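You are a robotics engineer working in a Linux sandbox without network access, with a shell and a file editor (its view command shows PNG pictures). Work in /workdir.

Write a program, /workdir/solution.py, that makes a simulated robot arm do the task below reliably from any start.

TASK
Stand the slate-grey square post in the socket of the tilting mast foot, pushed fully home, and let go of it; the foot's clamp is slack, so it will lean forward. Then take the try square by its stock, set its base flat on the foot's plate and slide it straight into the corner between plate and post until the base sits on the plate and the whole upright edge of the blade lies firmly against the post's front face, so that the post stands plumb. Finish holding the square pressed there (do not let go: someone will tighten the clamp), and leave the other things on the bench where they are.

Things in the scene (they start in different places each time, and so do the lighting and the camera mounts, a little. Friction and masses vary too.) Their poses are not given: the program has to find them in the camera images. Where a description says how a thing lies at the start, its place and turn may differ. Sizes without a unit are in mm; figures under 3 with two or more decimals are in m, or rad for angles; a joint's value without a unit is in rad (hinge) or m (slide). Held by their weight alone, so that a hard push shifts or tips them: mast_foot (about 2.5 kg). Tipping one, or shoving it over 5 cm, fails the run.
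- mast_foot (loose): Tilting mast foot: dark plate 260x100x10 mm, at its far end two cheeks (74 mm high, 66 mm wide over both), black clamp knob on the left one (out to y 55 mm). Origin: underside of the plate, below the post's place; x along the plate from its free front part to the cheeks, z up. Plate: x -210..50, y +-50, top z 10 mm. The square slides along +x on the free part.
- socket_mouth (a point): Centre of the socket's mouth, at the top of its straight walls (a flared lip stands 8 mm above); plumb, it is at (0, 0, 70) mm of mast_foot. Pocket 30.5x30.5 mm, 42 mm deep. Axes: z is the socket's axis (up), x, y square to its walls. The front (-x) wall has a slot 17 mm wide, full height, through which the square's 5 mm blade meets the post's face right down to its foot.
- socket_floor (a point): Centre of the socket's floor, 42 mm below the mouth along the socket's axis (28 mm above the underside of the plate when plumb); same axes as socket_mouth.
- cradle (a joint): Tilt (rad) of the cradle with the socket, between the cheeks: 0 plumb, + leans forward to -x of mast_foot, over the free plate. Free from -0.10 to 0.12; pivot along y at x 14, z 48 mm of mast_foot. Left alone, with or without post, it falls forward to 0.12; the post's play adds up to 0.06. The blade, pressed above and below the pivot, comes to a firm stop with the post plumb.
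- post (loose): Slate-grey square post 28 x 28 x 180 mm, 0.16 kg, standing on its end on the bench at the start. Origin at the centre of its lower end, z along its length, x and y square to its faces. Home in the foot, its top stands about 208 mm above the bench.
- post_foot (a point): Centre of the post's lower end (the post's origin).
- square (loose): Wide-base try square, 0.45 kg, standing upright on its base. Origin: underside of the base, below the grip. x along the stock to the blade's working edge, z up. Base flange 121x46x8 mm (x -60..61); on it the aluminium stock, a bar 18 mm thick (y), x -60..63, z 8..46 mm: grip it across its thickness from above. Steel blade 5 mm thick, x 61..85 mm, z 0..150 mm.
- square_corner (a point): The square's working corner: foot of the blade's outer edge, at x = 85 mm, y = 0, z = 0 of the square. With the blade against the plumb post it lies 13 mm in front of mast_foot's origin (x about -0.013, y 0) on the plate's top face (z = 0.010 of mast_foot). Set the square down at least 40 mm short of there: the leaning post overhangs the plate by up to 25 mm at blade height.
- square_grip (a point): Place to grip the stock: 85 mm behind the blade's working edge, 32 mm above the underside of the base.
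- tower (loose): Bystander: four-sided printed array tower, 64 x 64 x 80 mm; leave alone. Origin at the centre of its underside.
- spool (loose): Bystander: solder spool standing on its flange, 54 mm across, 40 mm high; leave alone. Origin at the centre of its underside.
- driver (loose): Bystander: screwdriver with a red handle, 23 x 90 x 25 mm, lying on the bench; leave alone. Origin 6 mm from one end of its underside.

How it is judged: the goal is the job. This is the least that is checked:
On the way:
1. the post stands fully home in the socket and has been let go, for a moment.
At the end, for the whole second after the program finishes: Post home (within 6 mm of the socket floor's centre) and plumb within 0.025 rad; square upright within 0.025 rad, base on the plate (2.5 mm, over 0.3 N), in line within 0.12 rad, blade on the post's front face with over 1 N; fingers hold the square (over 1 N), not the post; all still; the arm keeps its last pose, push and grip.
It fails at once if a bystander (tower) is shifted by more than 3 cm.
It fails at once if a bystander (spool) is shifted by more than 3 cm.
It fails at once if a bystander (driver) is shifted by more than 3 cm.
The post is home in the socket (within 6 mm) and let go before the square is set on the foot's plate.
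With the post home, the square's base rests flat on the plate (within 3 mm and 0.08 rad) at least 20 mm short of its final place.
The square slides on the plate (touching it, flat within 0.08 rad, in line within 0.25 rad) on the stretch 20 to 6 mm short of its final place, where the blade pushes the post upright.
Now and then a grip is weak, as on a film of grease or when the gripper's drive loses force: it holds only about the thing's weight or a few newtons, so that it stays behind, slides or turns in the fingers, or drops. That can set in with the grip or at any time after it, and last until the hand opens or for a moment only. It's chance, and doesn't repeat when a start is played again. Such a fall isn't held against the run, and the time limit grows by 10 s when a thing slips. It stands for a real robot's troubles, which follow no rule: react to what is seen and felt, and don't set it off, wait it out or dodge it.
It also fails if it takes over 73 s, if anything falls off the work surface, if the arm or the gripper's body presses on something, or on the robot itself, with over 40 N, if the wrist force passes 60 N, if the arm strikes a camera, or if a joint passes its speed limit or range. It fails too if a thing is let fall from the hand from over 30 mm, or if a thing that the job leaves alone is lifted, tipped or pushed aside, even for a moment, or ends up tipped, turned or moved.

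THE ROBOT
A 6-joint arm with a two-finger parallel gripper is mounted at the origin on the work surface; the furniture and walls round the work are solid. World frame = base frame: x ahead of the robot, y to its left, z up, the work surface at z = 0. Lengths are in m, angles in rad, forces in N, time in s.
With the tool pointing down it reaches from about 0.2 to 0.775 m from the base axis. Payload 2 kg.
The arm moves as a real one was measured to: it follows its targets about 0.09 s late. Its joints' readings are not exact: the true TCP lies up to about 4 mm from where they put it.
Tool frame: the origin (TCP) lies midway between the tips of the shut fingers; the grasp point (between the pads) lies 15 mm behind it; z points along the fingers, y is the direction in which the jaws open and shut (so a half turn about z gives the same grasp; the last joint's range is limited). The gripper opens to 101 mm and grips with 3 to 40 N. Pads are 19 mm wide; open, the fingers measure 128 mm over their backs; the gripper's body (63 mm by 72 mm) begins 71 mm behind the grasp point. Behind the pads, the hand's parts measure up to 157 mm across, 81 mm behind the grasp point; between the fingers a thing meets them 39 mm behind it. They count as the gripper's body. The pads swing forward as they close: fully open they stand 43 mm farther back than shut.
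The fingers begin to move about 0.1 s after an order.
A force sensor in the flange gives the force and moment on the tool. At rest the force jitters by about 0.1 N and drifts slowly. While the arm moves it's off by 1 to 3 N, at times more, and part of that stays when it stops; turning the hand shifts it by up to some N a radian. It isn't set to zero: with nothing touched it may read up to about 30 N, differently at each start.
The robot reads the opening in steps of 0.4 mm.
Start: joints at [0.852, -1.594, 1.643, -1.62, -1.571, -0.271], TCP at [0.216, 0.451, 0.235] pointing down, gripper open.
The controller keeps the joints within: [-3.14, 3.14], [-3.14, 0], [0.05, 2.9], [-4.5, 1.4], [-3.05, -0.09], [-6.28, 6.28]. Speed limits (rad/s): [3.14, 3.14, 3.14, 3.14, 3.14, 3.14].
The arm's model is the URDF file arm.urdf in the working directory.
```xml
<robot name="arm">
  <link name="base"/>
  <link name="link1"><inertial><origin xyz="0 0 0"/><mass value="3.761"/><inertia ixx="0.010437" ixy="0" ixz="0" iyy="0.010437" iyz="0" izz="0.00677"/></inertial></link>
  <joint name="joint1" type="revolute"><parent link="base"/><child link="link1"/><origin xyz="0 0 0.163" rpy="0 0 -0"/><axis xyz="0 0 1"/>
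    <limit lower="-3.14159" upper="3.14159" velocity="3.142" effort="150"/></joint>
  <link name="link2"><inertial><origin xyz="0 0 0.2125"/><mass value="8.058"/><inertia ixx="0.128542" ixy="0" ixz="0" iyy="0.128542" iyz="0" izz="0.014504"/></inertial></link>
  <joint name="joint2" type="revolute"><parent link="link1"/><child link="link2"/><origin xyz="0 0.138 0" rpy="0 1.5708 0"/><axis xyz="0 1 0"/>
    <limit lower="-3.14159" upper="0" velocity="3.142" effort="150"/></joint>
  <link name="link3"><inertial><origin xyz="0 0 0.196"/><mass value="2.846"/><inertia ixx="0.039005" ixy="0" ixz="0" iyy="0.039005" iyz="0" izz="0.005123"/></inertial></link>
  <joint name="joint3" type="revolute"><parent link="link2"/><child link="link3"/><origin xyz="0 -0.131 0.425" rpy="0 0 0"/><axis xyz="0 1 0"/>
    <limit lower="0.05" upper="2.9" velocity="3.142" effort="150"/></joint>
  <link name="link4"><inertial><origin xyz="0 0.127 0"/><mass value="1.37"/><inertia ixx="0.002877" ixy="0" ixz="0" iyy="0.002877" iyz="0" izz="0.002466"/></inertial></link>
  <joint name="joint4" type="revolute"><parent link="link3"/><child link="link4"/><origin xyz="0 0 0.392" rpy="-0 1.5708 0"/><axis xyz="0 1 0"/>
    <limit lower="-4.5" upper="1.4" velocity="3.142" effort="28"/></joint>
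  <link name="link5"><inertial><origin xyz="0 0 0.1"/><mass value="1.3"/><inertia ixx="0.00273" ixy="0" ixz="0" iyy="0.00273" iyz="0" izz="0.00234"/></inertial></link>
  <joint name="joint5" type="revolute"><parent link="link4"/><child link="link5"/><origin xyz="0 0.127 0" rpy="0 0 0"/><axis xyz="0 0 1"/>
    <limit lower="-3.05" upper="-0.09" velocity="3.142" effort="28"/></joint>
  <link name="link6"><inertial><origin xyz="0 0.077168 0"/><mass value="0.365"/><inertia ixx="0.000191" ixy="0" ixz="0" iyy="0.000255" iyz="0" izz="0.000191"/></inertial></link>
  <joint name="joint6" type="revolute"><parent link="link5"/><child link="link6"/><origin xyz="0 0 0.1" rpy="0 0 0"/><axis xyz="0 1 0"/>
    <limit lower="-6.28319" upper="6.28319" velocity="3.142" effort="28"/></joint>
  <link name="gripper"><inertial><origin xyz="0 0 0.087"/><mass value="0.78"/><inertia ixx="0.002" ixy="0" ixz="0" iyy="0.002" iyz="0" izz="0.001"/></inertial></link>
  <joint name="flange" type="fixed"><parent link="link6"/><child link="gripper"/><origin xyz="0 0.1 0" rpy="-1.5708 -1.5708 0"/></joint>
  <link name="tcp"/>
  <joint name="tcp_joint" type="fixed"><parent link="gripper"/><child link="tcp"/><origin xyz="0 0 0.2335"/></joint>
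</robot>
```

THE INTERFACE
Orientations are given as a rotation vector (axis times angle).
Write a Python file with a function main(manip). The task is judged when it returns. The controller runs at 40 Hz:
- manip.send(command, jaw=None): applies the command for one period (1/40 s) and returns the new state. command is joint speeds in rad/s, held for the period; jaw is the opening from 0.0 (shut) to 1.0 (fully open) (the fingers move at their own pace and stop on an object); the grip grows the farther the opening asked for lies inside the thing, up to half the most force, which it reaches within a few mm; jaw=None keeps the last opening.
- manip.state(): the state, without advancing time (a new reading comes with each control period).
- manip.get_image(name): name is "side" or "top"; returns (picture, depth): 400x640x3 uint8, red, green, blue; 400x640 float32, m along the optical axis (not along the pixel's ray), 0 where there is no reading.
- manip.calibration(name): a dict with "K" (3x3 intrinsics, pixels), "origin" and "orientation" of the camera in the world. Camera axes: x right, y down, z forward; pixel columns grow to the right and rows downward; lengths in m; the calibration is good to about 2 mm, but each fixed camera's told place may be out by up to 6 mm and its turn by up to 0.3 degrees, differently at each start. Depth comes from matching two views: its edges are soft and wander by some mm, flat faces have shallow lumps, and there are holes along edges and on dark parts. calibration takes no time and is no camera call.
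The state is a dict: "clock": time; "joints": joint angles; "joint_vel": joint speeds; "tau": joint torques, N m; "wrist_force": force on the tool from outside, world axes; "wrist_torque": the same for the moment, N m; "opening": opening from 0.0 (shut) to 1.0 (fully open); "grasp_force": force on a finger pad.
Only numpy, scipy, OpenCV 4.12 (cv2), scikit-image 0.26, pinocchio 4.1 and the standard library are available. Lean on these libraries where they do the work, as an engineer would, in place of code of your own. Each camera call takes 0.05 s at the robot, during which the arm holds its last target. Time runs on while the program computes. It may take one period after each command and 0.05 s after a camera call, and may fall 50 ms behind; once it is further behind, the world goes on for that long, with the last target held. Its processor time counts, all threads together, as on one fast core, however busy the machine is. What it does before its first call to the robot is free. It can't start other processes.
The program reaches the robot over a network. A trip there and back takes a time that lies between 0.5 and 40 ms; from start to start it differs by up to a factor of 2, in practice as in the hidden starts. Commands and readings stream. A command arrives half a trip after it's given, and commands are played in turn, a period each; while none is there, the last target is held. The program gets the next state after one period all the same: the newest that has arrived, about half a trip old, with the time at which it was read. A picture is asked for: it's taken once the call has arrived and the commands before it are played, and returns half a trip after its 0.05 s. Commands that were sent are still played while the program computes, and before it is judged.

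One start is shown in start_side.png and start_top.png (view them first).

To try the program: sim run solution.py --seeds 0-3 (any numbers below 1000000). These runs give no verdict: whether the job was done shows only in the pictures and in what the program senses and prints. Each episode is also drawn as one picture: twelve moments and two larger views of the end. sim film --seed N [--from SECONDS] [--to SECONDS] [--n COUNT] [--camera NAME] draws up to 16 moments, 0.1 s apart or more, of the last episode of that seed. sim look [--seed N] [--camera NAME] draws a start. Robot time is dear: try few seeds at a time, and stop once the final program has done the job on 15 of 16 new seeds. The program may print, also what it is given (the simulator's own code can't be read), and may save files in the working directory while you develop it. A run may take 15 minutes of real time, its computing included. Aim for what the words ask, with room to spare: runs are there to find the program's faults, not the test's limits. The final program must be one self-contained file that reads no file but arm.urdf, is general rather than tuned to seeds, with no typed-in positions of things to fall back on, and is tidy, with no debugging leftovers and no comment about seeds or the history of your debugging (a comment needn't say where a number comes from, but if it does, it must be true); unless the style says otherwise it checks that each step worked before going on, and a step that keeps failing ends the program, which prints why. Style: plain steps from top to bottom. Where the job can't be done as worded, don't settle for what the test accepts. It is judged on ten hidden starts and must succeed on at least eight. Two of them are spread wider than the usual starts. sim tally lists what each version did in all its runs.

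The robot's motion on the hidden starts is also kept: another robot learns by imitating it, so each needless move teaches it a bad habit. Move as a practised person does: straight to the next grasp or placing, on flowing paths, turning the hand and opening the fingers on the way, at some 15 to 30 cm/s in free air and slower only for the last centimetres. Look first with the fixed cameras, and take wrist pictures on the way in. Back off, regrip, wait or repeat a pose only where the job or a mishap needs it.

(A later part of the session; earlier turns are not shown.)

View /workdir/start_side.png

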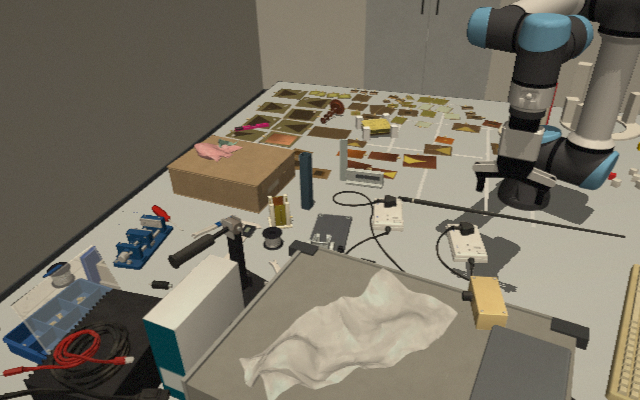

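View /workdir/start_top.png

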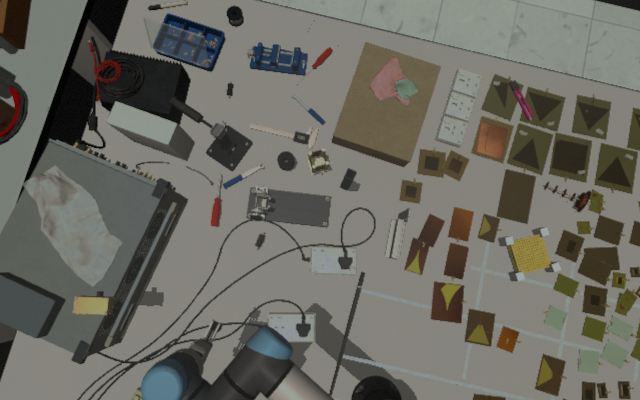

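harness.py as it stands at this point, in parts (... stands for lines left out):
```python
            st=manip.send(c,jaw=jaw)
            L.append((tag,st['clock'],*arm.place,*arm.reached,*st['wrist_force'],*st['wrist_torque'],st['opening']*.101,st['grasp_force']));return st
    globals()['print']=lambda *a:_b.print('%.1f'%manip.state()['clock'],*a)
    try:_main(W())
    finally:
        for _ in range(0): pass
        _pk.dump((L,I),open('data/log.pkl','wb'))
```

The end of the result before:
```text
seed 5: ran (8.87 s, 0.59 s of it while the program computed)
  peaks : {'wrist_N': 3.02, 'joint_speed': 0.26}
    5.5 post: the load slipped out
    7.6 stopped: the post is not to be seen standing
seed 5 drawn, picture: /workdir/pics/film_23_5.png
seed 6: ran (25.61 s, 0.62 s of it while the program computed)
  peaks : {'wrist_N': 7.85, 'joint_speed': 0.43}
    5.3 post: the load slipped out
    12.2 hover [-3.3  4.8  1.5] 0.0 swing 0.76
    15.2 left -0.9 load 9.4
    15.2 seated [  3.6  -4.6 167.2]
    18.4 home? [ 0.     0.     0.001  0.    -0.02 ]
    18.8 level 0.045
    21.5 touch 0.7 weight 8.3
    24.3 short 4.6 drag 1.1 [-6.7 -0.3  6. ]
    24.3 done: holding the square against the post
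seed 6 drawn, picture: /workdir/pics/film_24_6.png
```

```bash
cd /workdir; cat > last.py <<'E'
from v2 import *
rows=[]
for s in sys.argv[1:]:
    L,I=pickle.load(open(f'data/L{s}.pkl','rb'));r=[]
    for cam,(x0,y0) in(('top',(240,130)),('side',(230,130))):
        im,dep=[i for i in I['imgs'] if i[1]==cam][-1][2];P=cloud(dep,I['cal'][cam])
        h=cv2.applyColorMap(np.clip((P[...,2]+.01)/.1*255,0,255).astype(np.uint8),cv2.COLORMAP_TURBO);h[dep==0]=0
        rows.append(np.hstack([cv2.resize(a[y0:y0+130,x0:x0+190],None,fx=4,fy=4,interpolation=0) for a in(np.clip(im[:,:,::-1]*1.4,0,255).astype(np.uint8),h)]))
cv2.imwrite('pics/last.png',np.vstack(rows))
E
python last.py 5; python plot.py data/L6.pkl 11 25
```

View /workdir/pics/last.png

View /workdir/pics/plot.png

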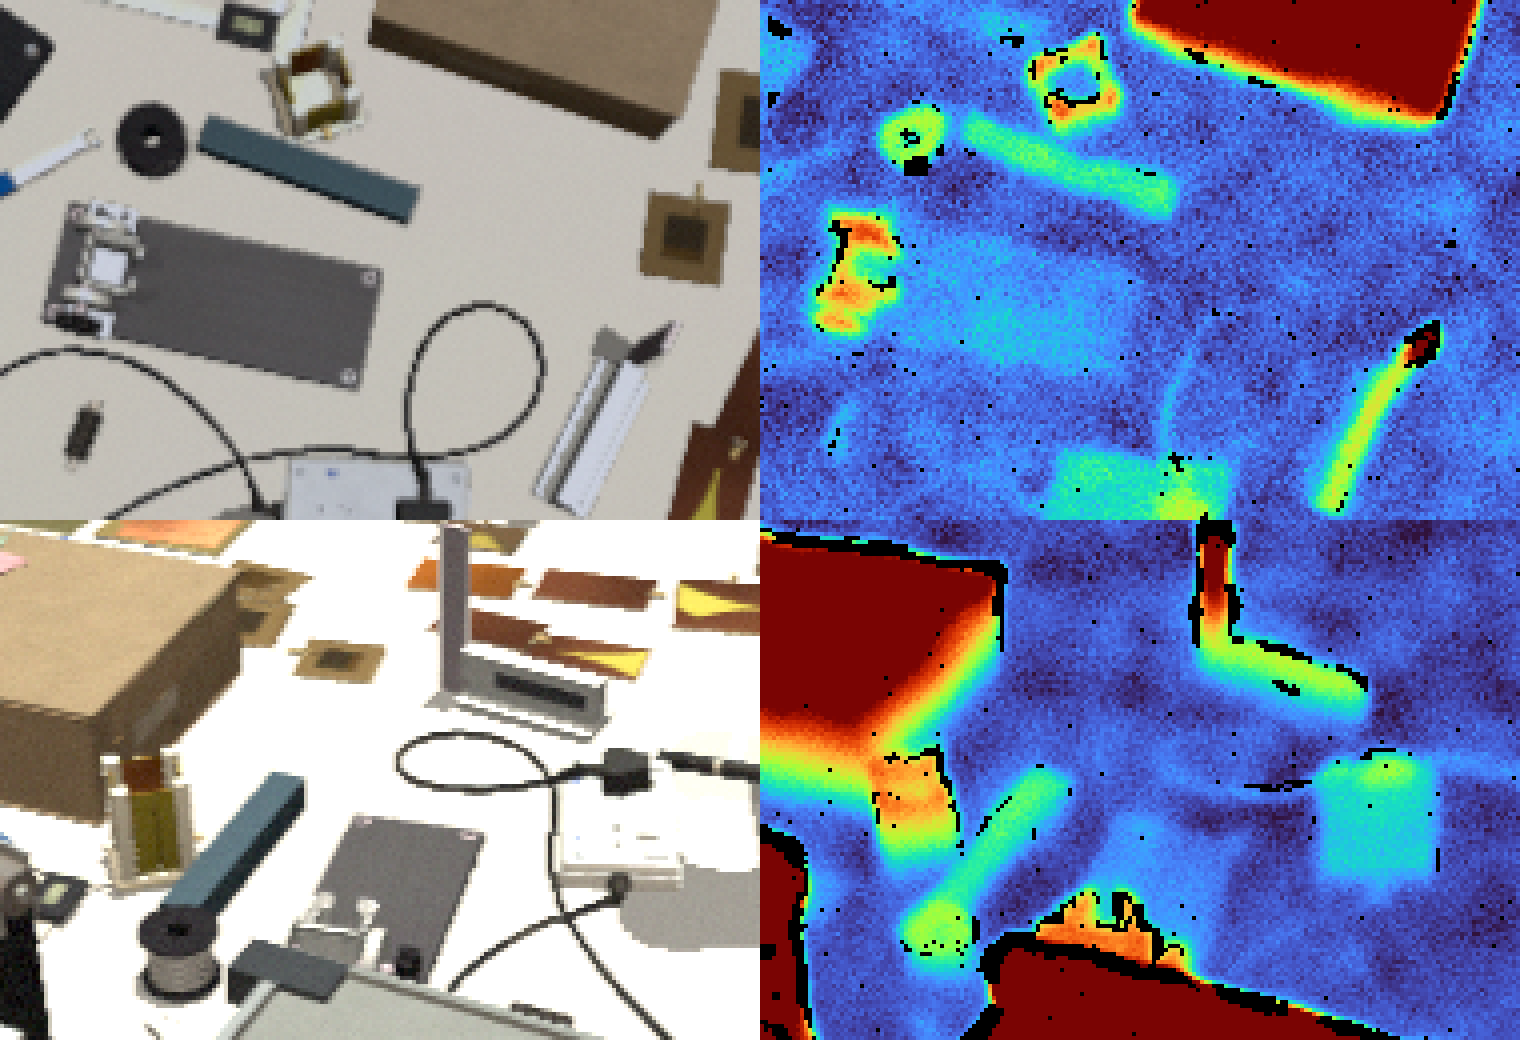

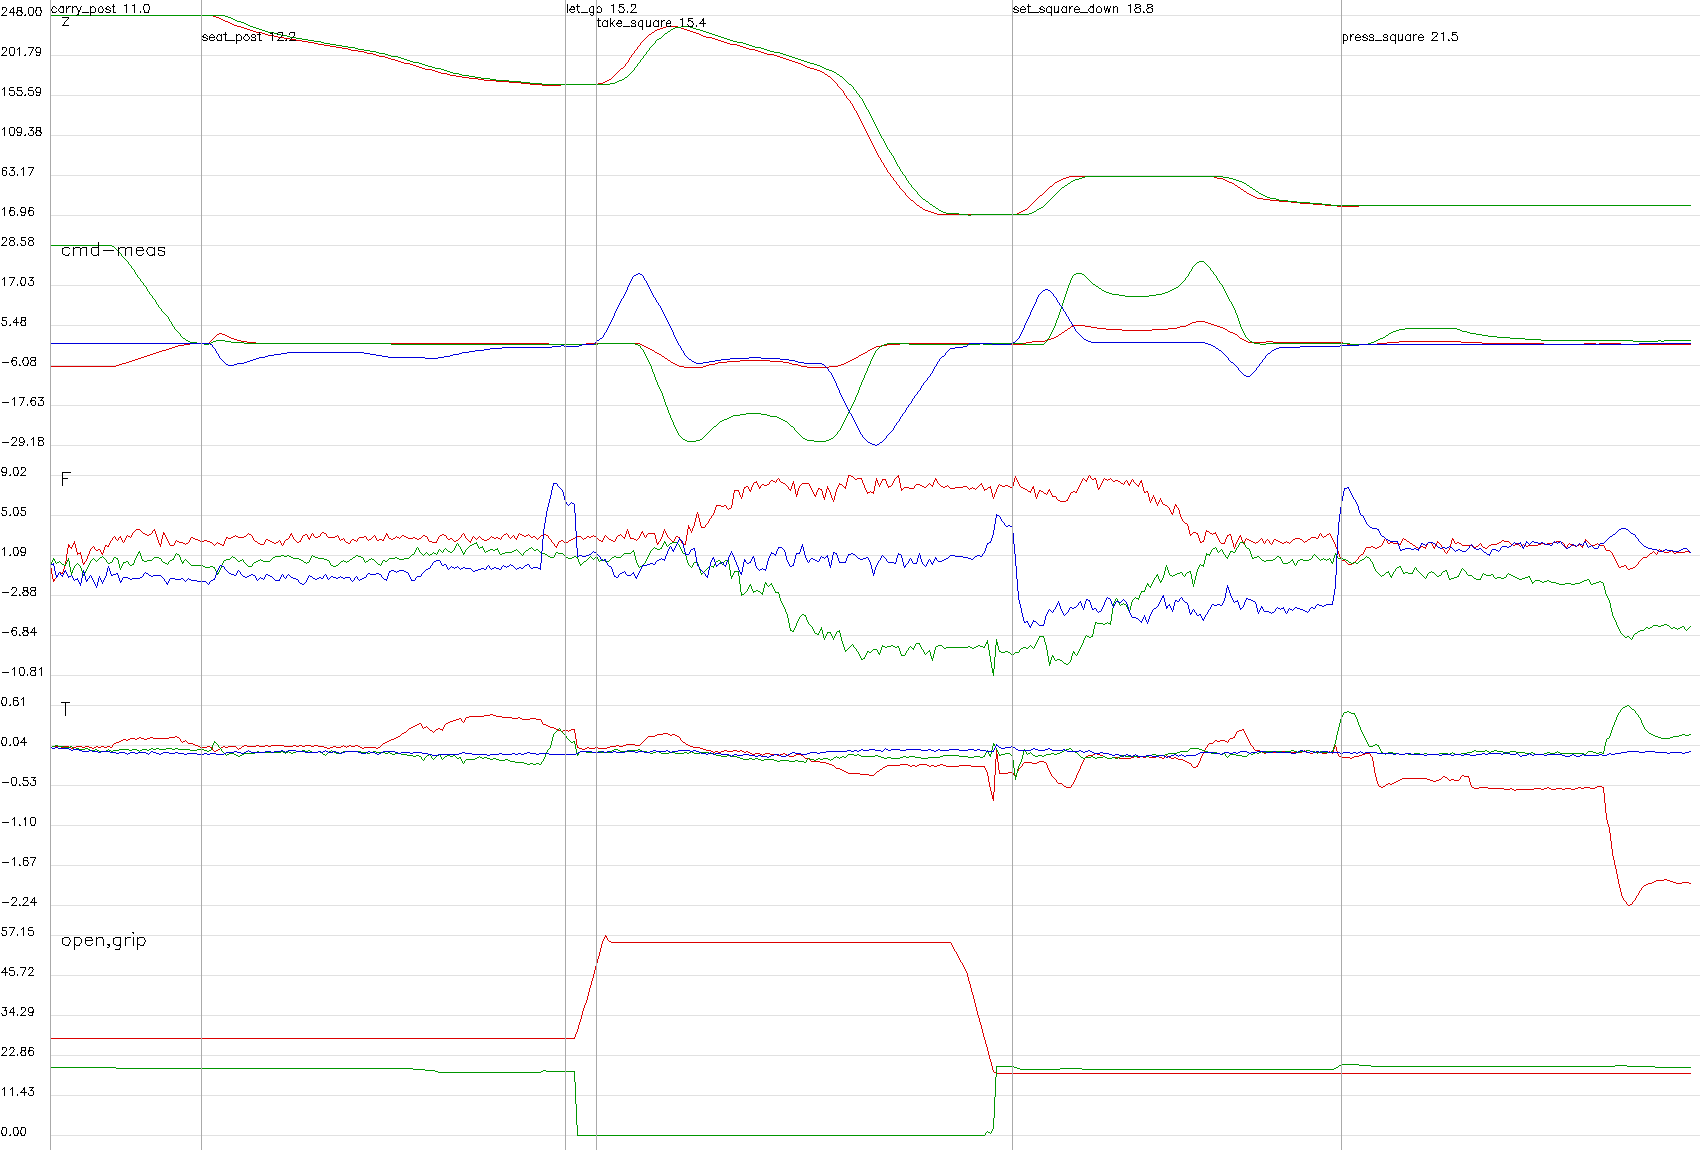

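```bash
cd /workdir; cat > solution.py <<'E'
"""Stand the post in the tilting mast foot, then press it plumb with the try square.

Things are found by their relief in the depth pictures and placed exactly by fitting their
outlines to the colour pictures. All contacts are made by feel. The job is in do_job, at the end.
"""
import itertools

import cv2
import numpy as np
import pinocchio as pin
from scipy import ndimage
from scipy.spatial.transform import Rotation

cv2.setNumThreads(1)


class Failure(Exception):
    """A step that cannot be completed; the message says why."""


class Mishap(Exception):
    """Something went wrong that letting go and looking again may put right."""


# ---------------------------------------------------------------- geometry

UP = np.array([0.0, 0.0, 1.0])


def wrap(angle, period=2 * np.pi):
    return (angle + period / 2) % period - period / 2


def turn(yaw, pitch=0.0):
    """Rotation about the vertical and then about the new y axis."""
    return Rotation.from_euler("ZY", [yaw, pitch]).as_matrix()


def make_pose(place, yaw=0.0, pitch=0.0):
    return np.array([*place, yaw, pitch])


def axes(pose):
    return Rotation.from_euler("ZY", pose[..., 3:]).as_matrix()


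def at(pose, x=0.0, y=0.0, z=0.0):
    """World place of a point given in a pose's frame."""
    return pose[:3] + axes(pose) @ [x, y, z]


def within(pose, points):
    """World points in a pose's frame."""
    return (points - pose[:3]) @ axes(pose)


def at_height(place, z):
    return np.array([place[0], place[1], z])


def boxes(*rows):
    """Boxes from rows of x0, x1, y0, y1, z0, z1 in mm."""
    return np.array(rows, float).reshape(-1, 3, 2) / 1000


def millimetres(*rows):
    return np.array(rows, float) / 1000


# ---------------------------------------------------------------- the things

POST_WIDTH, POST_LENGTH = 0.028, 0.180
STOCK_WIDTH, SQUARE_WEIGHT = 0.018, 4.4
PLATE_TOP, SOCKET_FLOOR, SOCKET_LIP = 0.010, 0.028, 0.078
SQUARE_HOME = -0.098        # the square's origin along the foot when the post is plumb

# The dark things are drawn a little small, as the bright bench bleeds over their edges.
POST = boxes((-13.2, 13.2, -13.2, 13.2, 0.8, 179.2))
PLATE = boxes((-209.4, 49.4, -49.4, 49.4, 0, 10))
CHEEKS = boxes((-24, 34, -52, 58, 10, 75))
SQUARE = boxes((-60, 61, -23, 23, 0, 8), (-60, 63, -9, 9, 8, 46),
               (-60, 61, -9, 9, 45.5, 46), (61, 85, -2.5, 2.5, 0, 150))

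# Reliefs: x, y and the lowest and highest height to be expected there.
FOOT_RELIEF = millimetres(*[(x, y, 40, 85) for x in (0, 10, 20) for y in (-26, 26)],
                          *[(x, y, 4, 17) for x in range(-190, -50, 26) for y in (-35, 0, 35)],
                          *[(x, y, -9, 6) for x in (-180, -130, -80) for y in (-68, 68)],
                          *[(70, y, -9, 12) for y in (-30, 0, 30)])
SQUARE_RELIEF = millimetres(*[(x, 0, 30, 62) for x in range(-50, 50, 10)],
                            *[(x, 0, 75, 215) for x in (68, 73, 78)],
                            *[(x, y, -9, 22) for x in (-45, -15, 15, 45) for y in (-27, 27)],
                            *[(-78, y, -9, 20) for y in (-10, 0, 10)])

# Points on the outside of the half-open hand and the wrist, in the tool frame.
HAND = millimetres(*[(i * x, j * y, z) for i in (-1, 0, 1) for j in (-1, -0.7, 0.7, 1)
                     for x, y, z in ((10, 38, -8), (12, 44, -30), (16, 60, -55), (32, 62, -90),
                                     (45, 45, -200), (60, 60, -330))])


# ---------------------------------------------------------------- seeing

CELL, MAP_CORNER, MAP_SHAPE = 0.004, np.array([-0.1, -0.85]), (250, 425)
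CELL_CENTRES = (np.moveaxis(np.indices(MAP_SHAPE), 0, -1) + 0.5) * CELL + MAP_CORNER


class Camera:
    """A fixed camera, levelled on the bench, with its latest picture."""

    def __init__(self, manip, name):
        self.manip, self.name = manip, name
        calibration = manip.calibration(name)
        self.K = np.array(calibration["K"])
        self.origin = np.array(calibration["origin"])
        self.R = Rotation.from_rotvec(calibration["orientation"]).as_matrix()
        self.look()
        self.level()

    def look(self):
        picture, self.depth = self.manip.get_image(self.name)
        self.picture = cv2.GaussianBlur(picture.astype(np.float32), (3, 3), 0.6)

    def cloud(self, step=1):
        """World points of the pixels that have a depth."""
        rows, columns = (step * i for i in np.nonzero(self.depth[::step, ::step]))
        pixels = np.stack([columns, rows, np.ones_like(rows)], -1)
        rays = pixels @ (self.R @ np.linalg.inv(self.K)).T
        return self.origin + rays * self.depth[rows, columns, None]

    def project(self, points):
        """Pixel (column, row) and depth of world points."""
        p = (points - self.origin) @ (self.K @ self.R.T).T
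        return p[..., :2] / p[..., 2:], p[..., 2]

    def sample(self, pixels):
        return cv2.remap(self.picture, pixels.astype(np.float32), None, cv2.INTER_CUBIC)

    def level(self):
        """Correct the camera's tilt and height so that the bench lies at z = 0."""
        points = self.cloud(step=3)
        points = points[(np.abs(points[:, 2]) < 0.025) & (np.hypot(*points[:, :2].T) < 1.0)]
        design = np.c_[points[:, :2] - self.origin[:2], np.ones(len(points))]
        flat = np.ones(len(points), bool)
        for tolerance in (0.010, 0.006, 0.005, 0.005):
            plane = np.linalg.lstsq(design[flat], points[flat, 2], rcond=None)[0]
            flat = np.abs(points[:, 2] - design @ plane) < tolerance
        self.R = Rotation.from_rotvec([-plane[1], plane[0], 0]).as_matrix() @ self.R
        self.origin[2] -= plane[2]


def cells(points):
    index = np.floor((points[..., :2] - MAP_CORNER) / CELL).astype(int)
    return tuple(np.clip(index[..., i], 0, MAP_SHAPE[i] - 1) for i in (0, 1))


def in_reach(points):
    distance = np.hypot(points[..., 0], points[..., 1])
    return (distance > 0.2) & (distance < 0.85)


def distance_to_line(start, end):
    """Each cell's distance from a stretch of line, seen from above."""
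    offsets, way = CELL_CENTRES - start[:2], (end - start)[:2]
    along = np.clip(offsets @ way / (way @ way + 1e-12), 0, 1)
    return np.linalg.norm(offsets - along[..., None] * way, axis=-1)


def height_map(camera):
    """Highest point over each cell of the bench; NaN where nothing was seen."""
    points = camera.cloud()
    heights = np.full(MAP_SHAPE, -1.0)
    np.maximum.at(heights, cells(points), points[:, 2])
    heights = np.where(heights > -1, heights, ndimage.maximum_filter(heights, 3))
    return np.where(heights > -1, heights, np.nan)


def match_relief(heights, relief):
    """Pose at which the height map best fits a relief, and the share of it that misfits."""
    places = CELL_CENTRES[(heights > relief[0, 2]) & (heights < relief[0, 3]) & in_reach(CELL_CENTRES)]
    best, best_misfit = None, 1.0
    for yaw in np.arange(0, 2 * np.pi, 0.08) if len(places) else ():
        offsets = relief[:, :2] @ turn(yaw)[:2, :2].T
        origins = places - offsets[0]
        seen = heights[cells(origins[:, None] + offsets)]
        excess = np.maximum(relief[:, 2] - seen, seen - relief[:, 3])
        misfit = np.nan_to_num(np.clip(excess / 0.008, 0, 1), nan=0.5).mean(axis=1)
        if misfit.min() < best_misfit:
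            best, best_misfit = make_pose([*origins[misfit.argmin()], 0.0], yaw), misfit.min()
    return best, best_misfit


def outline(camera, shape, pose, screens=()):
    """Points and directions, in the shape's frame, along its boxes' visible outlines."""
    eye = within(pose, camera.origin)
    points, directions = [], []
    for box in shape:
        facing = np.stack([eye < box[:, 0], eye > box[:, 1]], axis=1)
        for along, i, j in itertools.product(range(3), (0, 1), (0, 1)):
            a, b = (along + 1) % 3, (along + 2) % 3
            if facing[a, i] == facing[b, j]:
                continue
            for place in np.linspace(*box[along], 2 * int(np.ptp(box[along]) / 0.004) + 1)[1::2]:
                points.append(np.roll([place, box[a, i], box[b, j]], along))
                directions.append(np.eye(3)[along])
    points, directions = np.array(points), np.array(directions)
    visible = np.ones(len(points), bool)
    for box in [*shape, *screens]:
        cuts = (box + [2e-4, -2e-4] - points[..., None]) / (eye - points)[..., None]
        enter, leave = cuts.min(axis=2).max(axis=1), cuts.max(axis=2).min(axis=1)
        visible &= (enter > leave) | (leave < 0)
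    pixels, depth = camera.project(pose[:3] + points @ axes(pose).T)
    columns, rows = np.clip(pixels.round().astype(int), 0, np.array(camera.depth.shape[::-1]) - 1).T
    measured = camera.depth[rows, columns]
    visible &= (measured == 0) | (measured > depth - 0.06)
    return points[visible], directions[visible]


def leeway(x=0.0, y=0.0, z=0.0, yaw=0.0, pitch=0.0):
    """Rows of pose changes for fit_outline to try, one for each figure given."""
    span = np.array([x, y, z, yaw, pitch])
    return np.diag(span)[span > 0]


def fit_outline(cameras, shape, pose, span, screens=()):
    """Refine a pose, by about +- each row of span, so that the outline lies on colour edges."""
    for count in (11, 7, 7, 7):
        shares = np.array(list(itertools.product(np.linspace(-1, 1, count), repeat=len(span))))
        trials = pose + shares @ span
        score = -1e-6 * np.linalg.norm(shares, axis=1)
        for camera in cameras:
            points, directions = outline(camera, shape, pose, screens)
            if not len(points):
                continue
            start, end = (camera.project(pose[:3] + p @ axes(pose).T)[0]
                          for p in (points, points + 0.004 * directions))
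            length = np.linalg.norm(end - start, axis=1)
            normal = 0.6 * (end - start)[:, ::-1] * [1, -1] / length[:, None]
            pixels = camera.project(trials[:, None, :3] + points @ axes(trials).transpose(0, 2, 1))[0]
            contrast = camera.sample(pixels + normal) - camera.sample(pixels - normal)
            score += np.einsum("ijk,ijk->ij", contrast, contrast) ** 0.25 @ length
        pose = trials[score.argmax()]
        span = span * 3 / (count - 1)
    return pose


def find_foot(top, side):
    """Pose of the mast foot. Both cameras are shifted so that they agree on it."""
    foot, misfit = match_relief(height_map(top), FOOT_RELIEF)
    if misfit > 0.3:
        raise Failure("the mast foot is not to be seen")
    foot = fit_outline([top], PLATE, foot, leeway(x=0.016, y=0.016, yaw=0.12), CHEEKS)
    gap = fit_outline([side], PLATE, foot, leeway(x=0.02, y=0.02), CHEEKS) - foot
    top.origin += 0.35 * gap[:3]
    side.origin -= 0.65 * gap[:3]
    return foot + 0.35 * gap


def ground_under(foot, place):
    """Height of what a thing at this place stands on: the plate or the bench."""
    x, y, _ = within(foot, place)
    return PLATE_TOP if -0.21 < x < 0.05 and abs(y) < 0.05 else 0.0


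def find_square(top, foot):
    square, misfit = match_relief(height_map(top), SQUARE_RELIEF)
    if misfit > 0.25:
        raise Failure("the square is not to be seen standing on its base")
    square[2] = ground_under(foot, square[:3])
    return fit_outline([top], SQUARE, square, leeway(x=0.01, y=0.01, yaw=0.15))


def find_standing_post(top, side, foot, square):
    """Pose of a slim thing of the post's height that is not the blade, or None."""
    points = np.vstack([top.cloud(), side.cloud()])
    points = points[in_reach(points) & (points[:, 2] > 0.135)]
    for other, radius in ((at(square, x=0.073), 0.028), (at(foot, x=-0.015), 0.035)):
        points = points[np.hypot(*(points - other)[:, :2].T) > radius]
    votes = np.zeros(MAP_SHAPE)
    np.add.at(votes, cells(points), np.where(points[:, 2] < POST_LENGTH + 0.022, 1, -5))
    votes = ndimage.gaussian_filter(votes, 3) - 2 * ndimage.gaussian_filter(np.abs(votes), 9)
    if votes.max() < 0.3:
        return None
    post = make_pose([*CELL_CENTRES.reshape(-1, 2)[votes.argmax()], 0.0])
    post[2] = ground_under(foot, post[:3])
    return fit_outline([top], POST, post, leeway(x=0.018, y=0.018, yaw=np.pi / 4))


def find_fallen_post(top, heights_before, fell_at):
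    """Pose of a long thing that was not there before. Its lower end is nearest where it fell."""
    heights = height_map(top)
    before = ndimage.median_filter(np.nan_to_num(heights_before), 3)
    risen = (heights > before + 0.012) & (heights < 0.15) & in_reach(CELL_CENTRES)
    labels, count = ndimage.label(ndimage.binary_opening(ndimage.binary_closing(risen), np.ones((3, 3))))
    for label in 1 + np.argsort(-np.bincount(labels.ravel())[1:])[:5]:
        blob = (labels == label) & risen
        (x, y), sides, angle = cv2.minAreaRect(CELL_CENTRES[blob].astype(np.float32))
        if not (0.11 < max(sides) < 0.21 and min(sides) < 0.055):
            continue
        middle = make_pose([x, y, 0], np.radians(angle) + (np.pi / 2 if sides[1] > sides[0] else 0))
        if within(middle, fell_at)[0] > 0:
            middle[3] += np.pi
        along, across, z = within(middle, np.c_[CELL_CENTRES[blob], heights[blob]]).T
        ridge = (np.abs(across) < 0.007) & (np.abs(along) < max(sides) / 2 - 0.012)
        slope, top_face = np.polyfit(along[ridge], z[ridge], 1)
        middle[2] = max(top_face - POST_WIDTH / 2, POST_WIDTH / 2)
        middle[4] = np.pi / 2 - (np.arctan(slope) if abs(slope) > 0.04 else 0)
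        centred = POST - [[0], [0], [POST_LENGTH / 2]]
        middle = fit_outline([top], centred, middle, leeway(x=0.015, y=0.015, yaw=0.12))
        return make_pose(at(middle, z=-POST_LENGTH / 2), *middle[3:])
    raise Failure("the post is not to be seen standing, lying or home in the socket")


def post_is_home(top, side, foot):
    """Whether the pictures show the post leaning in the socket, down on its floor."""
    home = make_pose(at(foot, x=0.002, z=SOCKET_FLOOR), foot[3], -0.09)
    x, y, z = within(home, np.vstack([top.cloud(), side.cloud()])).T
    if np.sum((np.hypot(x, y) < 0.035) & (np.abs(z - 0.14) < 0.04)) < 40:
        return False
    upper_part = POST + boxes((0, 0, 0, 0, 70, 0))
    seen = fit_outline([top, side], upper_part, home + make_pose(0.012 * UP), leeway(z=0.02, pitch=0.12))
    return seen[2] - home[2] < 0.010


def carrying_height(heights, start, end, radius):
    """Height that clears what stands within a radius of the way, leaving out the start."""
    swept = (distance_to_line(start, end) < radius) & (distance_to_line(start, start) > radius + 0.02)
    return np.nan_to_num(heights[swept]).max(initial=0.0) + 0.02


# ---------------------------------------------------------------- moving

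DT = 1 / 40
FULL_OPENING = 0.101
PAD_CENTRE, FLANGE = 0.015, 0.2335      # behind the TCP
FREE_SPEED, TURN_SPEED, JOINT_SPEED, ACCELERATION = 0.28, 1.6, 2.4, 0.7


def downward(heading):
    """Tool pointing down, with its pads parallel to the heading."""
    return turn(heading) @ np.diag([1.0, -1.0, -1.0])


def rounded(corners, radius):
    """Evenly spaced points along a polyline whose corners are rounded off."""
    corners = np.array(corners, float)
    t = np.linspace(0, 1, 60)[:, None]
    pieces = [corners[:1]]
    for before, corner, after in zip(corners, corners[1:], corners[2:]):
        a, b = (corner + (p - corner) * min(0.5, radius / (np.linalg.norm(p - corner) + 1e-9))
                for p in (before, after))
        pieces.append((1 - t) ** 2 * a + 2 * t * (1 - t) * corner + t ** 2 * b)
    line = np.vstack(pieces + [corners[-1:]])
    length = np.r_[0, np.cumsum(np.linalg.norm(np.diff(line, axis=0), axis=1))]
    even = np.linspace(0, length[-1], 300)
    return np.stack([np.interp(even, length, line[:, i]) for i in range(3)], axis=1)


def timetable(path, angles, start_speed, end_speed):
    """When to pass each point of a path, within the limits on speed, turning and acceleration."""
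    ds = max(np.linalg.norm(path[1] - path[0]), 1e-7)
    bend = np.linalg.norm(np.gradient(np.gradient(path, axis=0), axis=0), axis=1) / ds ** 2
    twist = np.gradient(angles) / ds
    speed = np.minimum(np.sqrt(1.5 * ACCELERATION / (bend + 1e-6)), TURN_SPEED / (twist + 1e-6))
    speed = np.minimum(speed, FREE_SPEED)
    speed[0], speed[-1] = start_speed, end_speed
    for i in range(1, len(path)):
        speed[i] = min(speed[i], np.sqrt(speed[i - 1] ** 2 + 2 * ACCELERATION * ds))
    for i in range(len(path) - 2, -1, -1):
        speed[i] = min(speed[i], np.sqrt(speed[i + 1] ** 2 + 1.4 * ACCELERATION * ds))
    return np.r_[0, np.cumsum(2 * ds / (speed[1:] + speed[:-1]))]


class Arm:
    """Streams tool poses to the robot. `place`, `R` and `jaw` are what was last asked for."""

    def __init__(self, manip):
        self.manip = manip
        self.model = pin.buildModelFromUrdf("arm.urdf")
        self.data = self.model.createData()
        self.tcp = self.model.getFrameId("tcp")
        self.state = manip.state()
        self.q = np.array(self.state["joints"])
        self.place, self.R = self.pose_at(self.q)
        self.speed = 0.0
        self.jaw = FULL_OPENING

    @property
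    def reached(self):
        return self.pose_at(np.array(self.state["joints"]))[0]

    @property
    def heading(self):
        return np.arctan2(self.R[1, 0], self.R[0, 0])

    @property
    def force(self):
        return np.array(self.state["wrist_force"])

    @property
    def torque(self):
        return np.array(self.state["wrist_torque"])

    @property
    def opening(self):
        return self.state["opening"] * FULL_OPENING

    @property
    def empty(self):
        """Whether the fingers have got to where they were sent, with nothing between them."""
        return self.opening < self.jaw + 0.004

    def pose_at(self, q):
        pin.framesForwardKinematics(self.model, self.data, q)
        frame = self.data.oMf[self.tcp]
        return frame.translation.copy(), frame.rotation.copy()

    def solve(self, place, R):
        """Joint angles for a tool pose, found from the present ones; None if out of reach."""
        q = self.q.copy()
        for _ in range(60):
            now, now_R = self.pose_at(q)
            error = np.r_[place - now, pin.log3(R @ now_R.T)]
            if np.abs(error).max() < 1e-7:
                inside = (q > self.model.lowerPositionLimit + 0.05) & (q < self.model.upperPositionLimit - 0.05)
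                return q if inside.all() else None
            J = pin.computeFrameJacobian(self.model, self.data, q, self.tcp, pin.LOCAL_WORLD_ALIGNED)
            change = J.T @ np.linalg.solve(J @ J.T + 1e-6 * np.eye(6), error)
            q += change * min(1, 0.2 / np.abs(change).max())
        return None

    def step(self, place, R=None):
        """Command a tool pose for one period, or for more if a joint would be too fast."""
        R = self.R if R is None else R
        q = self.solve(place, R)
        if q is None:
            raise Failure(f"the arm cannot reach {np.round(place, 3)}")
        periods = 1 + int(np.abs(q - self.q).max() / (JOINT_SPEED * DT))
        rates = (q - self.q) / (periods * DT)
        self.speed = np.linalg.norm(place - self.place) / (periods * DT)
        self.q, self.place, self.R = q, np.array(place), R
        for _ in range(periods):
            self.state = self.manip.send(rates, jaw=self.jaw / FULL_OPENING)

    def hold(self, seconds):
        """Keep still. Returns the mean force and moment meanwhile."""
        readings = []
        for _ in range(round(seconds / DT)):
            self.step(self.place)
            readings.append([self.force, self.torque])
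        return np.mean(readings, axis=0)

    def move(self, corners, R=None, turning=(0.0, 1.0), end_speed=0.0, radius=0.06, abort=None):
        """Flow past the corners to the last one, turning to R over a share of the way.

        Brakes on the path and returns False as soon as abort() holds."""
        path = rounded([self.place, *corners], radius)
        start_R = self.R
        swing = np.zeros(3) if R is None else pin.log3(R @ start_R.T)
        share = np.clip((np.linspace(0, 1, len(path)) - turning[0]) / np.ptp(turning), 0, 1)
        share = share ** 2 * (3 - 2 * share)
        times = timetable(path, share * np.linalg.norm(swing), self.speed, end_speed)
        pace = times[-1] / np.ceil(times[-1] / DT)
        t, rate = 0.0, 1.0
        while t < times[-1] - 1e-9 and rate > 0:
            if rate < 1 or (abort and abort()):
                rate -= 0.25
            t += rate * pace
            place = np.array([np.interp(t, times, path[:, i]) for i in range(3)])
            self.step(place, pin.exp3(np.interp(t, times, share) * swing) @ start_R)
        return rate == 1


def travel(arm, corners, R=None, holding=False, **manner):
    """A free move that is given up if the hand runs into something or loses its load."""
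    force, torque = arm.force, arm.torque

    def trouble():
        bumped = arm.force[2] - force[2] > 12 or np.linalg.norm(arm.torque - torque) > 3.5
        return bumped or (holding and arm.empty)

    if not arm.move(corners, R, abort=trouble, **manner):
        raise Mishap("the load slipped out" if holding and arm.empty else "the hand met something")


def lower_until_felt(arm, free, lowest, speed=0.012):
    """Go down until the upward force has grown from its free reading. Returns whether it has."""
    while arm.force[2] - free[2] < 2.5:
        if arm.empty or arm.place[2] < lowest:
            return False
        arm.step(arm.place - speed * DT * UP)
    return True


def grip(arm, width, meanwhile=None):
    """Close on a thing of known width; open and close once more if the grip feels weak."""
    for again in (False, True):
        if again:
            print("the grip feels weak: closing again")
            let_go(arm)
        arm.jaw = width - 0.010
        arm.hold(2 * DT)
        if meanwhile and not again:
            meanwhile()
        for _ in range(round(0.8 / DT)):
            arm.hold(DT)
            if arm.state["grasp_force"] > 12 and arm.opening < width + 0.002:
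                break
        arm.hold(0.1)
        if abs(arm.opening - width) > 0.004:
            raise Mishap(f"the fingers closed to {arm.opening * 1000:.0f} mm, not {width * 1000:.0f}")
        if arm.state["grasp_force"] > 10:
            return
    raise Mishap("the grip stays weak")


def let_go(arm, gap=0.028):
    arm.jaw = min(arm.opening + gap, FULL_OPENING)
    for _ in range(round(1.0 / DT)):
        arm.hold(DT)
        if arm.opening > arm.jaw - gap / 2:
            return
    raise Failure("the fingers do not open")


def stand_back(arm, top, side):
    """Put down whatever is held, draw out of the cameras' way and take new pictures."""
    if not arm.empty:
        lower_until_felt(arm, arm.hold(0.15)[0], lowest=0.015, speed=0.025)
        let_go(arm, gap=0.02)
    clear = arm.place - 0.06 * arm.R[:, 2]
    above = at_height(clear, max(clear[2], 0.26))
    aside = at_height(above * 0.35 / np.hypot(*above[:2]), above[2])
    unwind = np.clip(arm.q[5] - np.clip(arm.q[5], -2, 2), -2, 2)
    arm.move([clear, above, aside], downward(arm.heading + unwind), turning=(0.45, 1.0))
    top.look()
    side.look()


# ---------------------------------------------------------------- the post

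POST_GRIP = 0.140           # the TCP's height above the post's lower end


def take_post(arm, post, foot):
    """Grip the standing post near its top, by the faces that will lie towards the cheeks."""
    heading = arm.heading + wrap(foot[3] - arm.heading, np.pi)
    heading += wrap(post[3] - heading, np.pi / 2)
    arm.jaw = 0.065
    travel(arm, [at(post, z=POST_LENGTH + 0.05), at(post, z=POST_GRIP)], downward(heading),
           turning=(0.0, 0.7), radius=0.07)
    grip(arm, POST_WIDTH)


def carry_post(arm, side, foot, heights):
    """Bring the post over the socket. Returns the offset from the TCP to its lower end, as seen."""
    swing = wrap(arm.heading - foot[3], np.pi)
    hover = at(foot, z=SOCKET_LIP + 0.03 + POST_GRIP)
    level = max(hover[2], carrying_height(heights, arm.place, hover, 0.04) + POST_GRIP)
    corners = [at_height(arm.place, level), at_height(hover, level)]
    if level > hover[2]:
        corners.append(hover)
    travel(arm, corners, downward(arm.heading - swing), holding=True, turning=(0.1, 0.9))
    arm.hold(0.1)
    side.look()

    # The jaws centred the post between them while turned by `swing`, so an error in the cameras'
    # place shows along one direction only. A slip shows as a drop or as a pitch about the pads.
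    hang = POST_GRIP + PAD_CENTRE
    hanging = POST - [[0], [0], [hang]]
    held = make_pose(hover + PAD_CENTRE * UP, foot[3])
    across = make_pose(0.012 * axes(foot) @ [-np.sin(swing), 1.0, 0.0])[None]
    seen = fit_outline([side], hanging, held - make_pose(0.012 * UP),
                       np.vstack([across, leeway(z=0.02, pitch=0.12)]))
    if seen[2] < held[2] - 0.004 or abs(seen[4]) > 0.05:
        print("the post has shifted in the fingers: allowing for it")
    else:
        seen = fit_outline([side], hanging, held, across)
    return at(seen, z=-hang) - hover


def push_post_down(arm, tip, goal):
    """Lower the post's end to the goal, yielding to the socket's walls. Returns whether it got there."""
    force, torque = arm.hold(3 * DT)
    aim = (goal - tip - arm.place)[:2]
    stopped = 0
    for _ in range(round(8 / DT)):
        load = arm.force[2] - force[2]
        # The moment tells the sideways force on the post's end with less noise than the force does.
        sideways = np.cross(UP, arm.torque - torque)[:2] / (FLANGE - tip[2])
        sideways -= np.clip(sideways, -0.4, 0.4)
        left = arm.place[2] + tip[2] - goal[2]
        speed = np.interp(left, [0.003, 0.014, 0.032, 0.040, 0.054, 0.070],
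                          [0.012, 0.040, 0.040, 0.025, 0.025, 0.070])
        if left < 0.056 and np.linalg.norm(aim) > 0.001:
            speed = 0.0
        sink = min(speed, arm.speed + 0.015) * np.clip((8.0 - load) / 6.0, -0.3, 1.0)
        shift = aim * min(0.25, 0.001 / (np.linalg.norm(aim) + 1e-9))
        aim -= shift
        arm.step(arm.place + np.r_[shift + 0.0012 * sideways * DT, -sink * DT])
        if arm.empty:
            raise Mishap("the post slipped out")
        stopped = stopped + 1 if load > 6.0 else 0
        if stopped > (4 if left < 0.007 else 20) or arm.place[2] < goal[2] + POST_GRIP - 0.02:
            break
    return left < 0.007


def seat_post(arm, foot, tip):
    """Push the post home. If it catches, try along the plate, where the cameras judge least well."""
    for along in (0.0, 0.005, -0.006, 0.011, -0.012):
        if push_post_down(arm, tip, at(foot, x=along, z=SOCKET_FLOOR)):
            return
        print("the post caught on the socket")
        travel(arm, [at_height(arm.place, SOCKET_LIP + 0.015 - tip[2])], holding=True)
        arm.hold(0.15)
    raise Failure("the post does not go into the socket")


def plan_slanted_grip(arm, post, heights):
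    """A grip on the lying post that clears its neighbours: TCP and tool axes in the post's frame."""
    heights = np.where(distance_to_line(at(post), at(post, z=POST_LENGTH)) > 0.024, heights, np.nan)
    flip = 0.0 if abs(wrap(post[3] - arm.heading)) < np.pi / 2 else np.pi
    plans = []
    for slant, along in itertools.product((0.6, 0.45), (0.11, 0.09, 0.13, 0.07, 0.145)):
        tool = turn(0.0, slant - np.pi / 2) @ downward(flip)
        tcp = np.array([-0.006, 0.0, along]) + PAD_CENTRE * tool[:, 2]
        place, R = at(post, *tcp), axes(post) @ tool
        if all(arm.solve(place + rise * UP, R) is not None for rise in (0.0, 0.18)):
            hand = place + HAND @ R.T
            overlap = np.nan_to_num(heights[cells(hand)] - hand[:, 2]).max()
            plans.append((max(overlap, 0.004), tcp, tool))
    if not plans or min(plan[0] for plan in plans) > 0.015:
        raise Failure("the post has fallen where the hand cannot get at it")
    return min(plans, key=lambda plan: plan[0])[1:]


def stand_post_up(arm, post, foot, heights):
    """Pick up the lying post with the hand aslant, swing it upright and set it on the plate."""
    tcp, tool = plan_slanted_grip(arm, post, heights)
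    place = at(post, *tcp)
    arm.jaw = 0.046
    travel(arm, [place + 0.18 * UP, place], axes(post) @ tool, turning=(0.0, 0.6))
    grip(arm, POST_WIDTH)

    spot = at(foot, x=-0.13, z=PLATE_TOP)
    standing = make_pose(spot, np.arctan2(spot[1], spot[0]))
    rest = at(standing, *tcp)
    level_hand = downward(standing[3] + (0.0 if tool[1, 1] < 0 else np.pi))
    travel(arm, [place + 0.18 * UP, at_height(spot, 0.25)], level_hand, holding=True, turning=(0.35, 1.0))
    travel(arm, [rest + 0.015 * UP], axes(standing) @ tool, holding=True, turning=(0.0, 0.7))
    if not lower_until_felt(arm, arm.hold(0.2)[0], lowest=rest[2] - 0.02):
        raise Mishap("the post did not meet the plate")
    let_go(arm)


# ---------------------------------------------------------------- the square

SQUARE_GRIP = 0.017         # the TCP's height above the square's base
RUN_UP = 0.047              # the square is set down this far short of its final place
PLATE_LOAD = 6.0            # N between base and plate, the square's own weight included
BLADE_PUSH = 5.5            # N beyond the sliding friction


def take_square(arm, square, meanwhile):
    """Grip the stock from above."""
    corners = [at(square, z=0.17), at(square, z=SQUARE_GRIP)]
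    if arm.place[2] < 0.23:
        corners.insert(0, at_height(arm.place, 0.245))
    arm.jaw = 0.055
    heading = arm.heading + wrap(square[3] - arm.heading, np.pi)
    travel(arm, corners, downward(heading), turning=(0.12, 0.7), radius=0.07)
    grip(arm, STOCK_WIDTH, meanwhile)


def regrip_square(arm, place):
    """Let the square settle on the plate and grip it anew. Returns the force reading without support."""
    print("the square has slipped in the fingers: gripping it anew")
    let_go(arm)
    arm.move([at_height(place, PLATE_TOP + SQUARE_GRIP)])
    arm.hold(0.1)
    free = arm.hold(0.1)[0] - SQUARE_WEIGHT * UP
    grip(arm, STOCK_WIDTH)
    return free


def set_square_down(arm, square, foot, heights):
    """Carry the square to the plate and rest it there. Returns the force reading without support."""
    rest = at(foot, x=SQUARE_HOME - RUN_UP, z=PLATE_TOP + SQUARE_GRIP)
    level = PLATE_TOP + 0.025
    if square[2] < PLATE_TOP:
        level = max(level, carrying_height(heights, arm.place, rest, 0.08))
    level += SQUARE_GRIP
    travel(arm, [at_height(arm.place, level), at_height(rest, level), rest + 0.008 * UP],
           downward(arm.heading + wrap(foot[3] - square[3])), holding=True,
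           turning=(0.08, 0.85), end_speed=0.015, radius=0.04)
    readings = []
    for _ in range(8):
        arm.step(arm.place - 0.015 * DT * UP)
        readings.append(arm.force)
    free = np.mean(readings[3:], axis=0)
    felt = lower_until_felt(arm, free, lowest=rest[2] - 0.004)
    if arm.empty:
        raise Mishap("the square slipped out")
    # A square that has sunk or turned in the fingers meets the plate early.
    if not felt or arm.reached[2] > rest[2] + 0.0022:
        return regrip_square(arm, rest)
    return free


def press_square(arm, foot, free):
    """Slide the square along the plate to a firm stop against the post, and keep it pressed there."""
    forward = axes(foot)[:, 0]
    level, force = arm.reached[2], arm.force - free
    drags, met_at, speed, firm, regripped = [], None, 0.0, 0, False
    for tick in range(round(10 / DT)):
        force += 0.5 * (arm.force - free - force)
        short = SQUARE_HOME - within(foot, arm.place)[0]
        if 0.024 < short < 0.038:
            drags.append(-force @ forward)
        push = -force @ forward - (np.clip(np.median(drags), 0, 4) if drags else 1.5)
        wanted = np.interp(short, [0.007, 0.018], [0.012, 0.050]) if tick > 6 else 0.0
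        speed = min(wanted * np.clip((BLADE_PUSH - push) / 7.0, -0.3, 1.0), speed + 0.005)
        arm.step(arm.place + DT * (speed * forward + 0.0003 * (force[2] - PLATE_LOAD) * UP))

        if push < 1.5:
            met_at = None
        elif met_at is None and short < 0.018:
            met_at = arm.reached
        creeping = met_at is not None and (arm.reached - met_at) @ forward > 0.004
        if creeping or abs(arm.reached[2] - level) > 0.002:
            if regripped:
                raise Mishap("the square keeps slipping")
            free = regrip_square(arm, arm.place if met_at is None else met_at)
            level, force = arm.reached[2], arm.force - free
            met_at, speed, regripped = None, 0.0, True
        if arm.empty or short < -0.014:
            raise Mishap("the square stayed behind")

        settled = abs(push - BLADE_PUSH) < 1.0 and abs(force[2] - PLATE_LOAD) < 2.0
        firm = firm + 1 if settled else 0
        if push > 15 or (firm > 16 and short > 0.012):
            raise Mishap("the square stopped short of the post")
        if firm > 16:
            return
    raise Mishap("the square came to no firm stop")


# ---------------------------------------------------------------- the job

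TRIES = 6


def do_job(manip):
    arm = Arm(manip)
    top, side = Camera(manip, "top"), Camera(manip, "side")
    foot = find_foot(top, side)
    square = find_square(top, foot)
    heights = height_map(top)
    post_home, last_held = False, arm.place

    def check_post():
        top.look()
        side.look()
        if not post_is_home(top, side, foot):
            raise Mishap("the post is not home in the socket")

    for _ in range(TRIES):
        try:
            if not post_home:
                # 1. Find the post; stand it up first if it has fallen.
                post = find_standing_post(top, side, foot, square)
                if post is None:
                    stand_post_up(arm, find_fallen_post(top, heights, last_held), foot, height_map(top))
                    stand_back(arm, top, side)
                    continue
                heights[distance_to_line(at(post), at(post)) < 0.035] = post[2]

                # 2. Push it home in the socket and let go.
                take_post(arm, post, foot)
                tip = carry_post(arm, side, foot, heights)
                seat_post(arm, foot, tip)
                let_go(arm)

                # The seated post has shown where the arm finds the plate's centre line.
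                error = axes(foot)[:, 1] * within(foot, arm.place)[1]
                for place in (foot[:3], square[:3], top.origin, side.origin):
                    place += error

            # 3. Take the square, checking on the post while the fingers close.
            take_square(arm, square, meanwhile=check_post)

            # 4. Set it on the plate, slide it against the post and hold it there.
            free = set_square_down(arm, square, foot, heights)
            press_square(arm, foot, free)
            return
        except Mishap as mishap:
            print(f"{mishap}: looking again")
            last_held = arm.place
            stand_back(arm, top, side)
            foot = fit_outline([top], PLATE, foot, leeway(x=0.012, y=0.012, yaw=0.08), CHEEKS)
            square = find_square(top, foot)
            post_home = post_is_home(top, side, foot)
    raise Failure(f"still not done after {TRIES} tries")


def main(manip):
    try:
        do_job(manip)
        print("done: holding the square against the plumb post")
    except Failure as failure:
        print(f"stopped: {failure}")
E
python - <<'E'
h=open('harness.py').read()
h=h.replace("    try:_main(W())\n","""    K={}
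    def spy(n):
        f=globals()[n]
        def g(*a,**k):
            r=f(*a,**k);K[n]=(a,r)
            if n=='carry_post':print('  tip',np.round(r@axes(a[2])*1e3,1))
            if n=='seat_post':print('  seated',np.round(within(a[1],a[0].place)*1e3,1))
            if n=='lower_until_felt':print('  felt',r,round(a[0].reached[2]*1e3,1))
            if n=='fit_outline' and len(a[0])==2:print('  home',np.round((r-a[2])[[2,4]]+[.012,-.09],3))
            if n=='find_fallen_post':print('  fallen',np.round(r,3))
            return r
        globals()[n]=g
    for n in('carry_post','seat_post','lower_until_felt','fit_outline','find_foot','press_square','find_fallen_post'):spy(n)
    try:
        _main(W())
        if 'press_square' in K:
            arm,foot,free=K['press_square'][0];top,side=K['find_foot'][0]
            F=[manip.send(np.zeros(6))['wrist_force'] for _ in range(30)]
            top.look();side.look()
            p=fit_outline([top,side],POST+boxes((0,0,0,0,70,0)),make_pose(at(foot,z=.028),foot[3]),leeway(z=.005,pitch=.08))
            print('  END x %.1f'%(within(foot,arm.place)[0]*1e3),'F',np.round((np.mean(F[-10:],0)-free)@axes(foot),1),'grip %.0f'%manip.state()['grasp_force'],'pitch',np.round((p)[4],3))
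""").replace("        for _ in range(0): pass\n","")
open('harness.py','w').write(h)
E
sed -i 1d go.sh
cat > t3.py <<'E'
exec(open('solution.py').read())
import pickle,time
np.set_printoptions(precision=3,suppress=True)
L,I=pickle.load(open('data/L5.pkl','rb'))
class M:
    k=0
    def calibration(s,n):return I['cal'][n]
    def get_image(s,n):return [i for i in I['imgs'] if i[1]==n][s.k][2]
    def state(s):return dict(joints=np.array([.852,-1.594,1.643,-1.62,-1.571,-.271]),opening=.3,wrist_force=np.zeros(3),wrist_torque=np.zeros(3),grasp_force=20)
    def send(s,c,jaw):
        s.log.append(np.r_[arm.q,c]);st=s.state();st['opening']=max(jaw,.028/.101) if 1 else 0;return st
    log=[]
m=M();top,side=Camera(m,'top'),Camera(m,'side');foot=find_foot(top,side);sq=find_square(top,foot);H=height_map(top)
p=find_standing_post(top,side,foot,sq);print(foot,sq,p);H[distance_to_line(at(p),at(p))<.035]=0
m.k=-1;top.look();side.look();print(find_standing_post(top,side,foot,sq),post_is_home(top,side,foot))
f=find_fallen_post(top,H,np.array([.6,.05,.2]));print(f)
for name,f,HH in [('real',f,height_map(top))]+[(round(y,1),make_pose([x,.1,.014],y,np.pi/2),H*0) for x in(.55,.66) for y in np.arange(0,6.2,.785)]:
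    arm=Arm(m);arm.move([np.array([.34,.08,.26])]);m.log=[]
    try: stand_post_up(arm,f,foot,HH)
    except Mishap as e: stand_back(arm,top,side)
    except Failure as e: print(name,e);continue
    A=np.array(m.log);print(name,len(A)/40,A[:,:6].min(0),A[:,:6].max(0),abs(A[:,6:]).max().round(2))
E
python t3.py
```

```text
[0.617 0.324 0.    1.336 0.   ] [ 0.479 -0.049  0.     5.786  0.   ] [ 0.602  0.006  0.    -0.668  0.   ]
[0.068 0.223 0.    0.02  0.   ] False
[0.666 0.084 0.014 1.207 1.571]
real 16.8 [-0.19  -2.092  0.43  -4.416 -1.931 -1.284] [ 0.267 -0.604  2.683 -1.089 -1.112 -0.193] 2.31
0.0 13.725 [-0.162 -2.039  0.434 -4.014 -1.666 -1.285] [ 0.107 -0.617  2.623 -0.759 -1.194 -0.034] 2.37
0.8 14.275 [-0.162 -2.039  0.599 -4.014 -1.88  -1.284] [ 0.218 -0.662  2.623 -0.917 -1.194 -0.218] 2.37
1.6 14.375 [-0.161 -2.039  1.276 -4.014 -2.114 -1.284] [ 0.416 -0.971  2.623 -1.47  -1.194 -0.218] 2.37
2.4 14.85 [-0.161 -2.039  1.276 -4.014 -2.129 -1.994] [ 0.429 -0.971  2.623 -1.47  -1.194 -0.218] 2.39
3.1 15.35 [-0.234 -2.079  1.276 -4.014 -1.886 -1.285] [ 0.205 -0.971  2.72  -1.47  -1.131  2.923] 2.33
3.9 15.15 [-0.676 -2.007  1.276 -4.014 -1.65  -3.416] [ 0.107 -0.971  2.623 -1.47  -0.975 -1.286] 2.08
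4.7 15.0 [-0.569 -2.007  1.276 -4.014 -1.65  -3.416] [ 0.107 -0.971  2.623 -1.384 -1.073 -1.286] 2.08
5.5 14.875 [-0.344 -2.007  0.893 -4.014 -1.65  -3.416] [ 0.107 -0.801  2.623 -1.009 -1.194 -1.286] 2.1
0.0 the post has fallen where the hand cannot get at it
0.8 the post has fallen where the hand cannot get at it
1.6 14.775 [-0.161 -2.039  0.931 -4.014 -2.128 -1.284] [ 0.358 -0.79   2.623 -1.375 -1.194 -0.218] 2.37
2.4 14.975 [-0.161 -2.039  1.276 -4.014 -2.107 -2.09 ] [ 0.344 -0.971  2.623 -1.47  -1.194 -0.218] 2.37
3.1 15.45 [-0.234 -2.047  1.276 -4.014 -1.871 -1.285] [ 0.154 -0.971  2.623 -1.47  -1.131  2.923] 2.38
3.9 15.45 [-0.532 -2.007  1.276 -4.014 -1.65  -3.416] [ 0.107 -0.971  2.623 -1.47  -0.994 -1.247] 2.1
4.7 15.375 [-0.496 -2.007  1.137 -4.014 -1.65  -3.416] [ 0.107 -0.969  2.623 -1.329 -1.044 -1.286] 2.08
5.5 14.7 [-0.272 -2.039  0.512 -4.416 -1.662 -3.404] [ 0.107 -0.659  2.683 -1.002 -1.112 -1.286] 2.37
```

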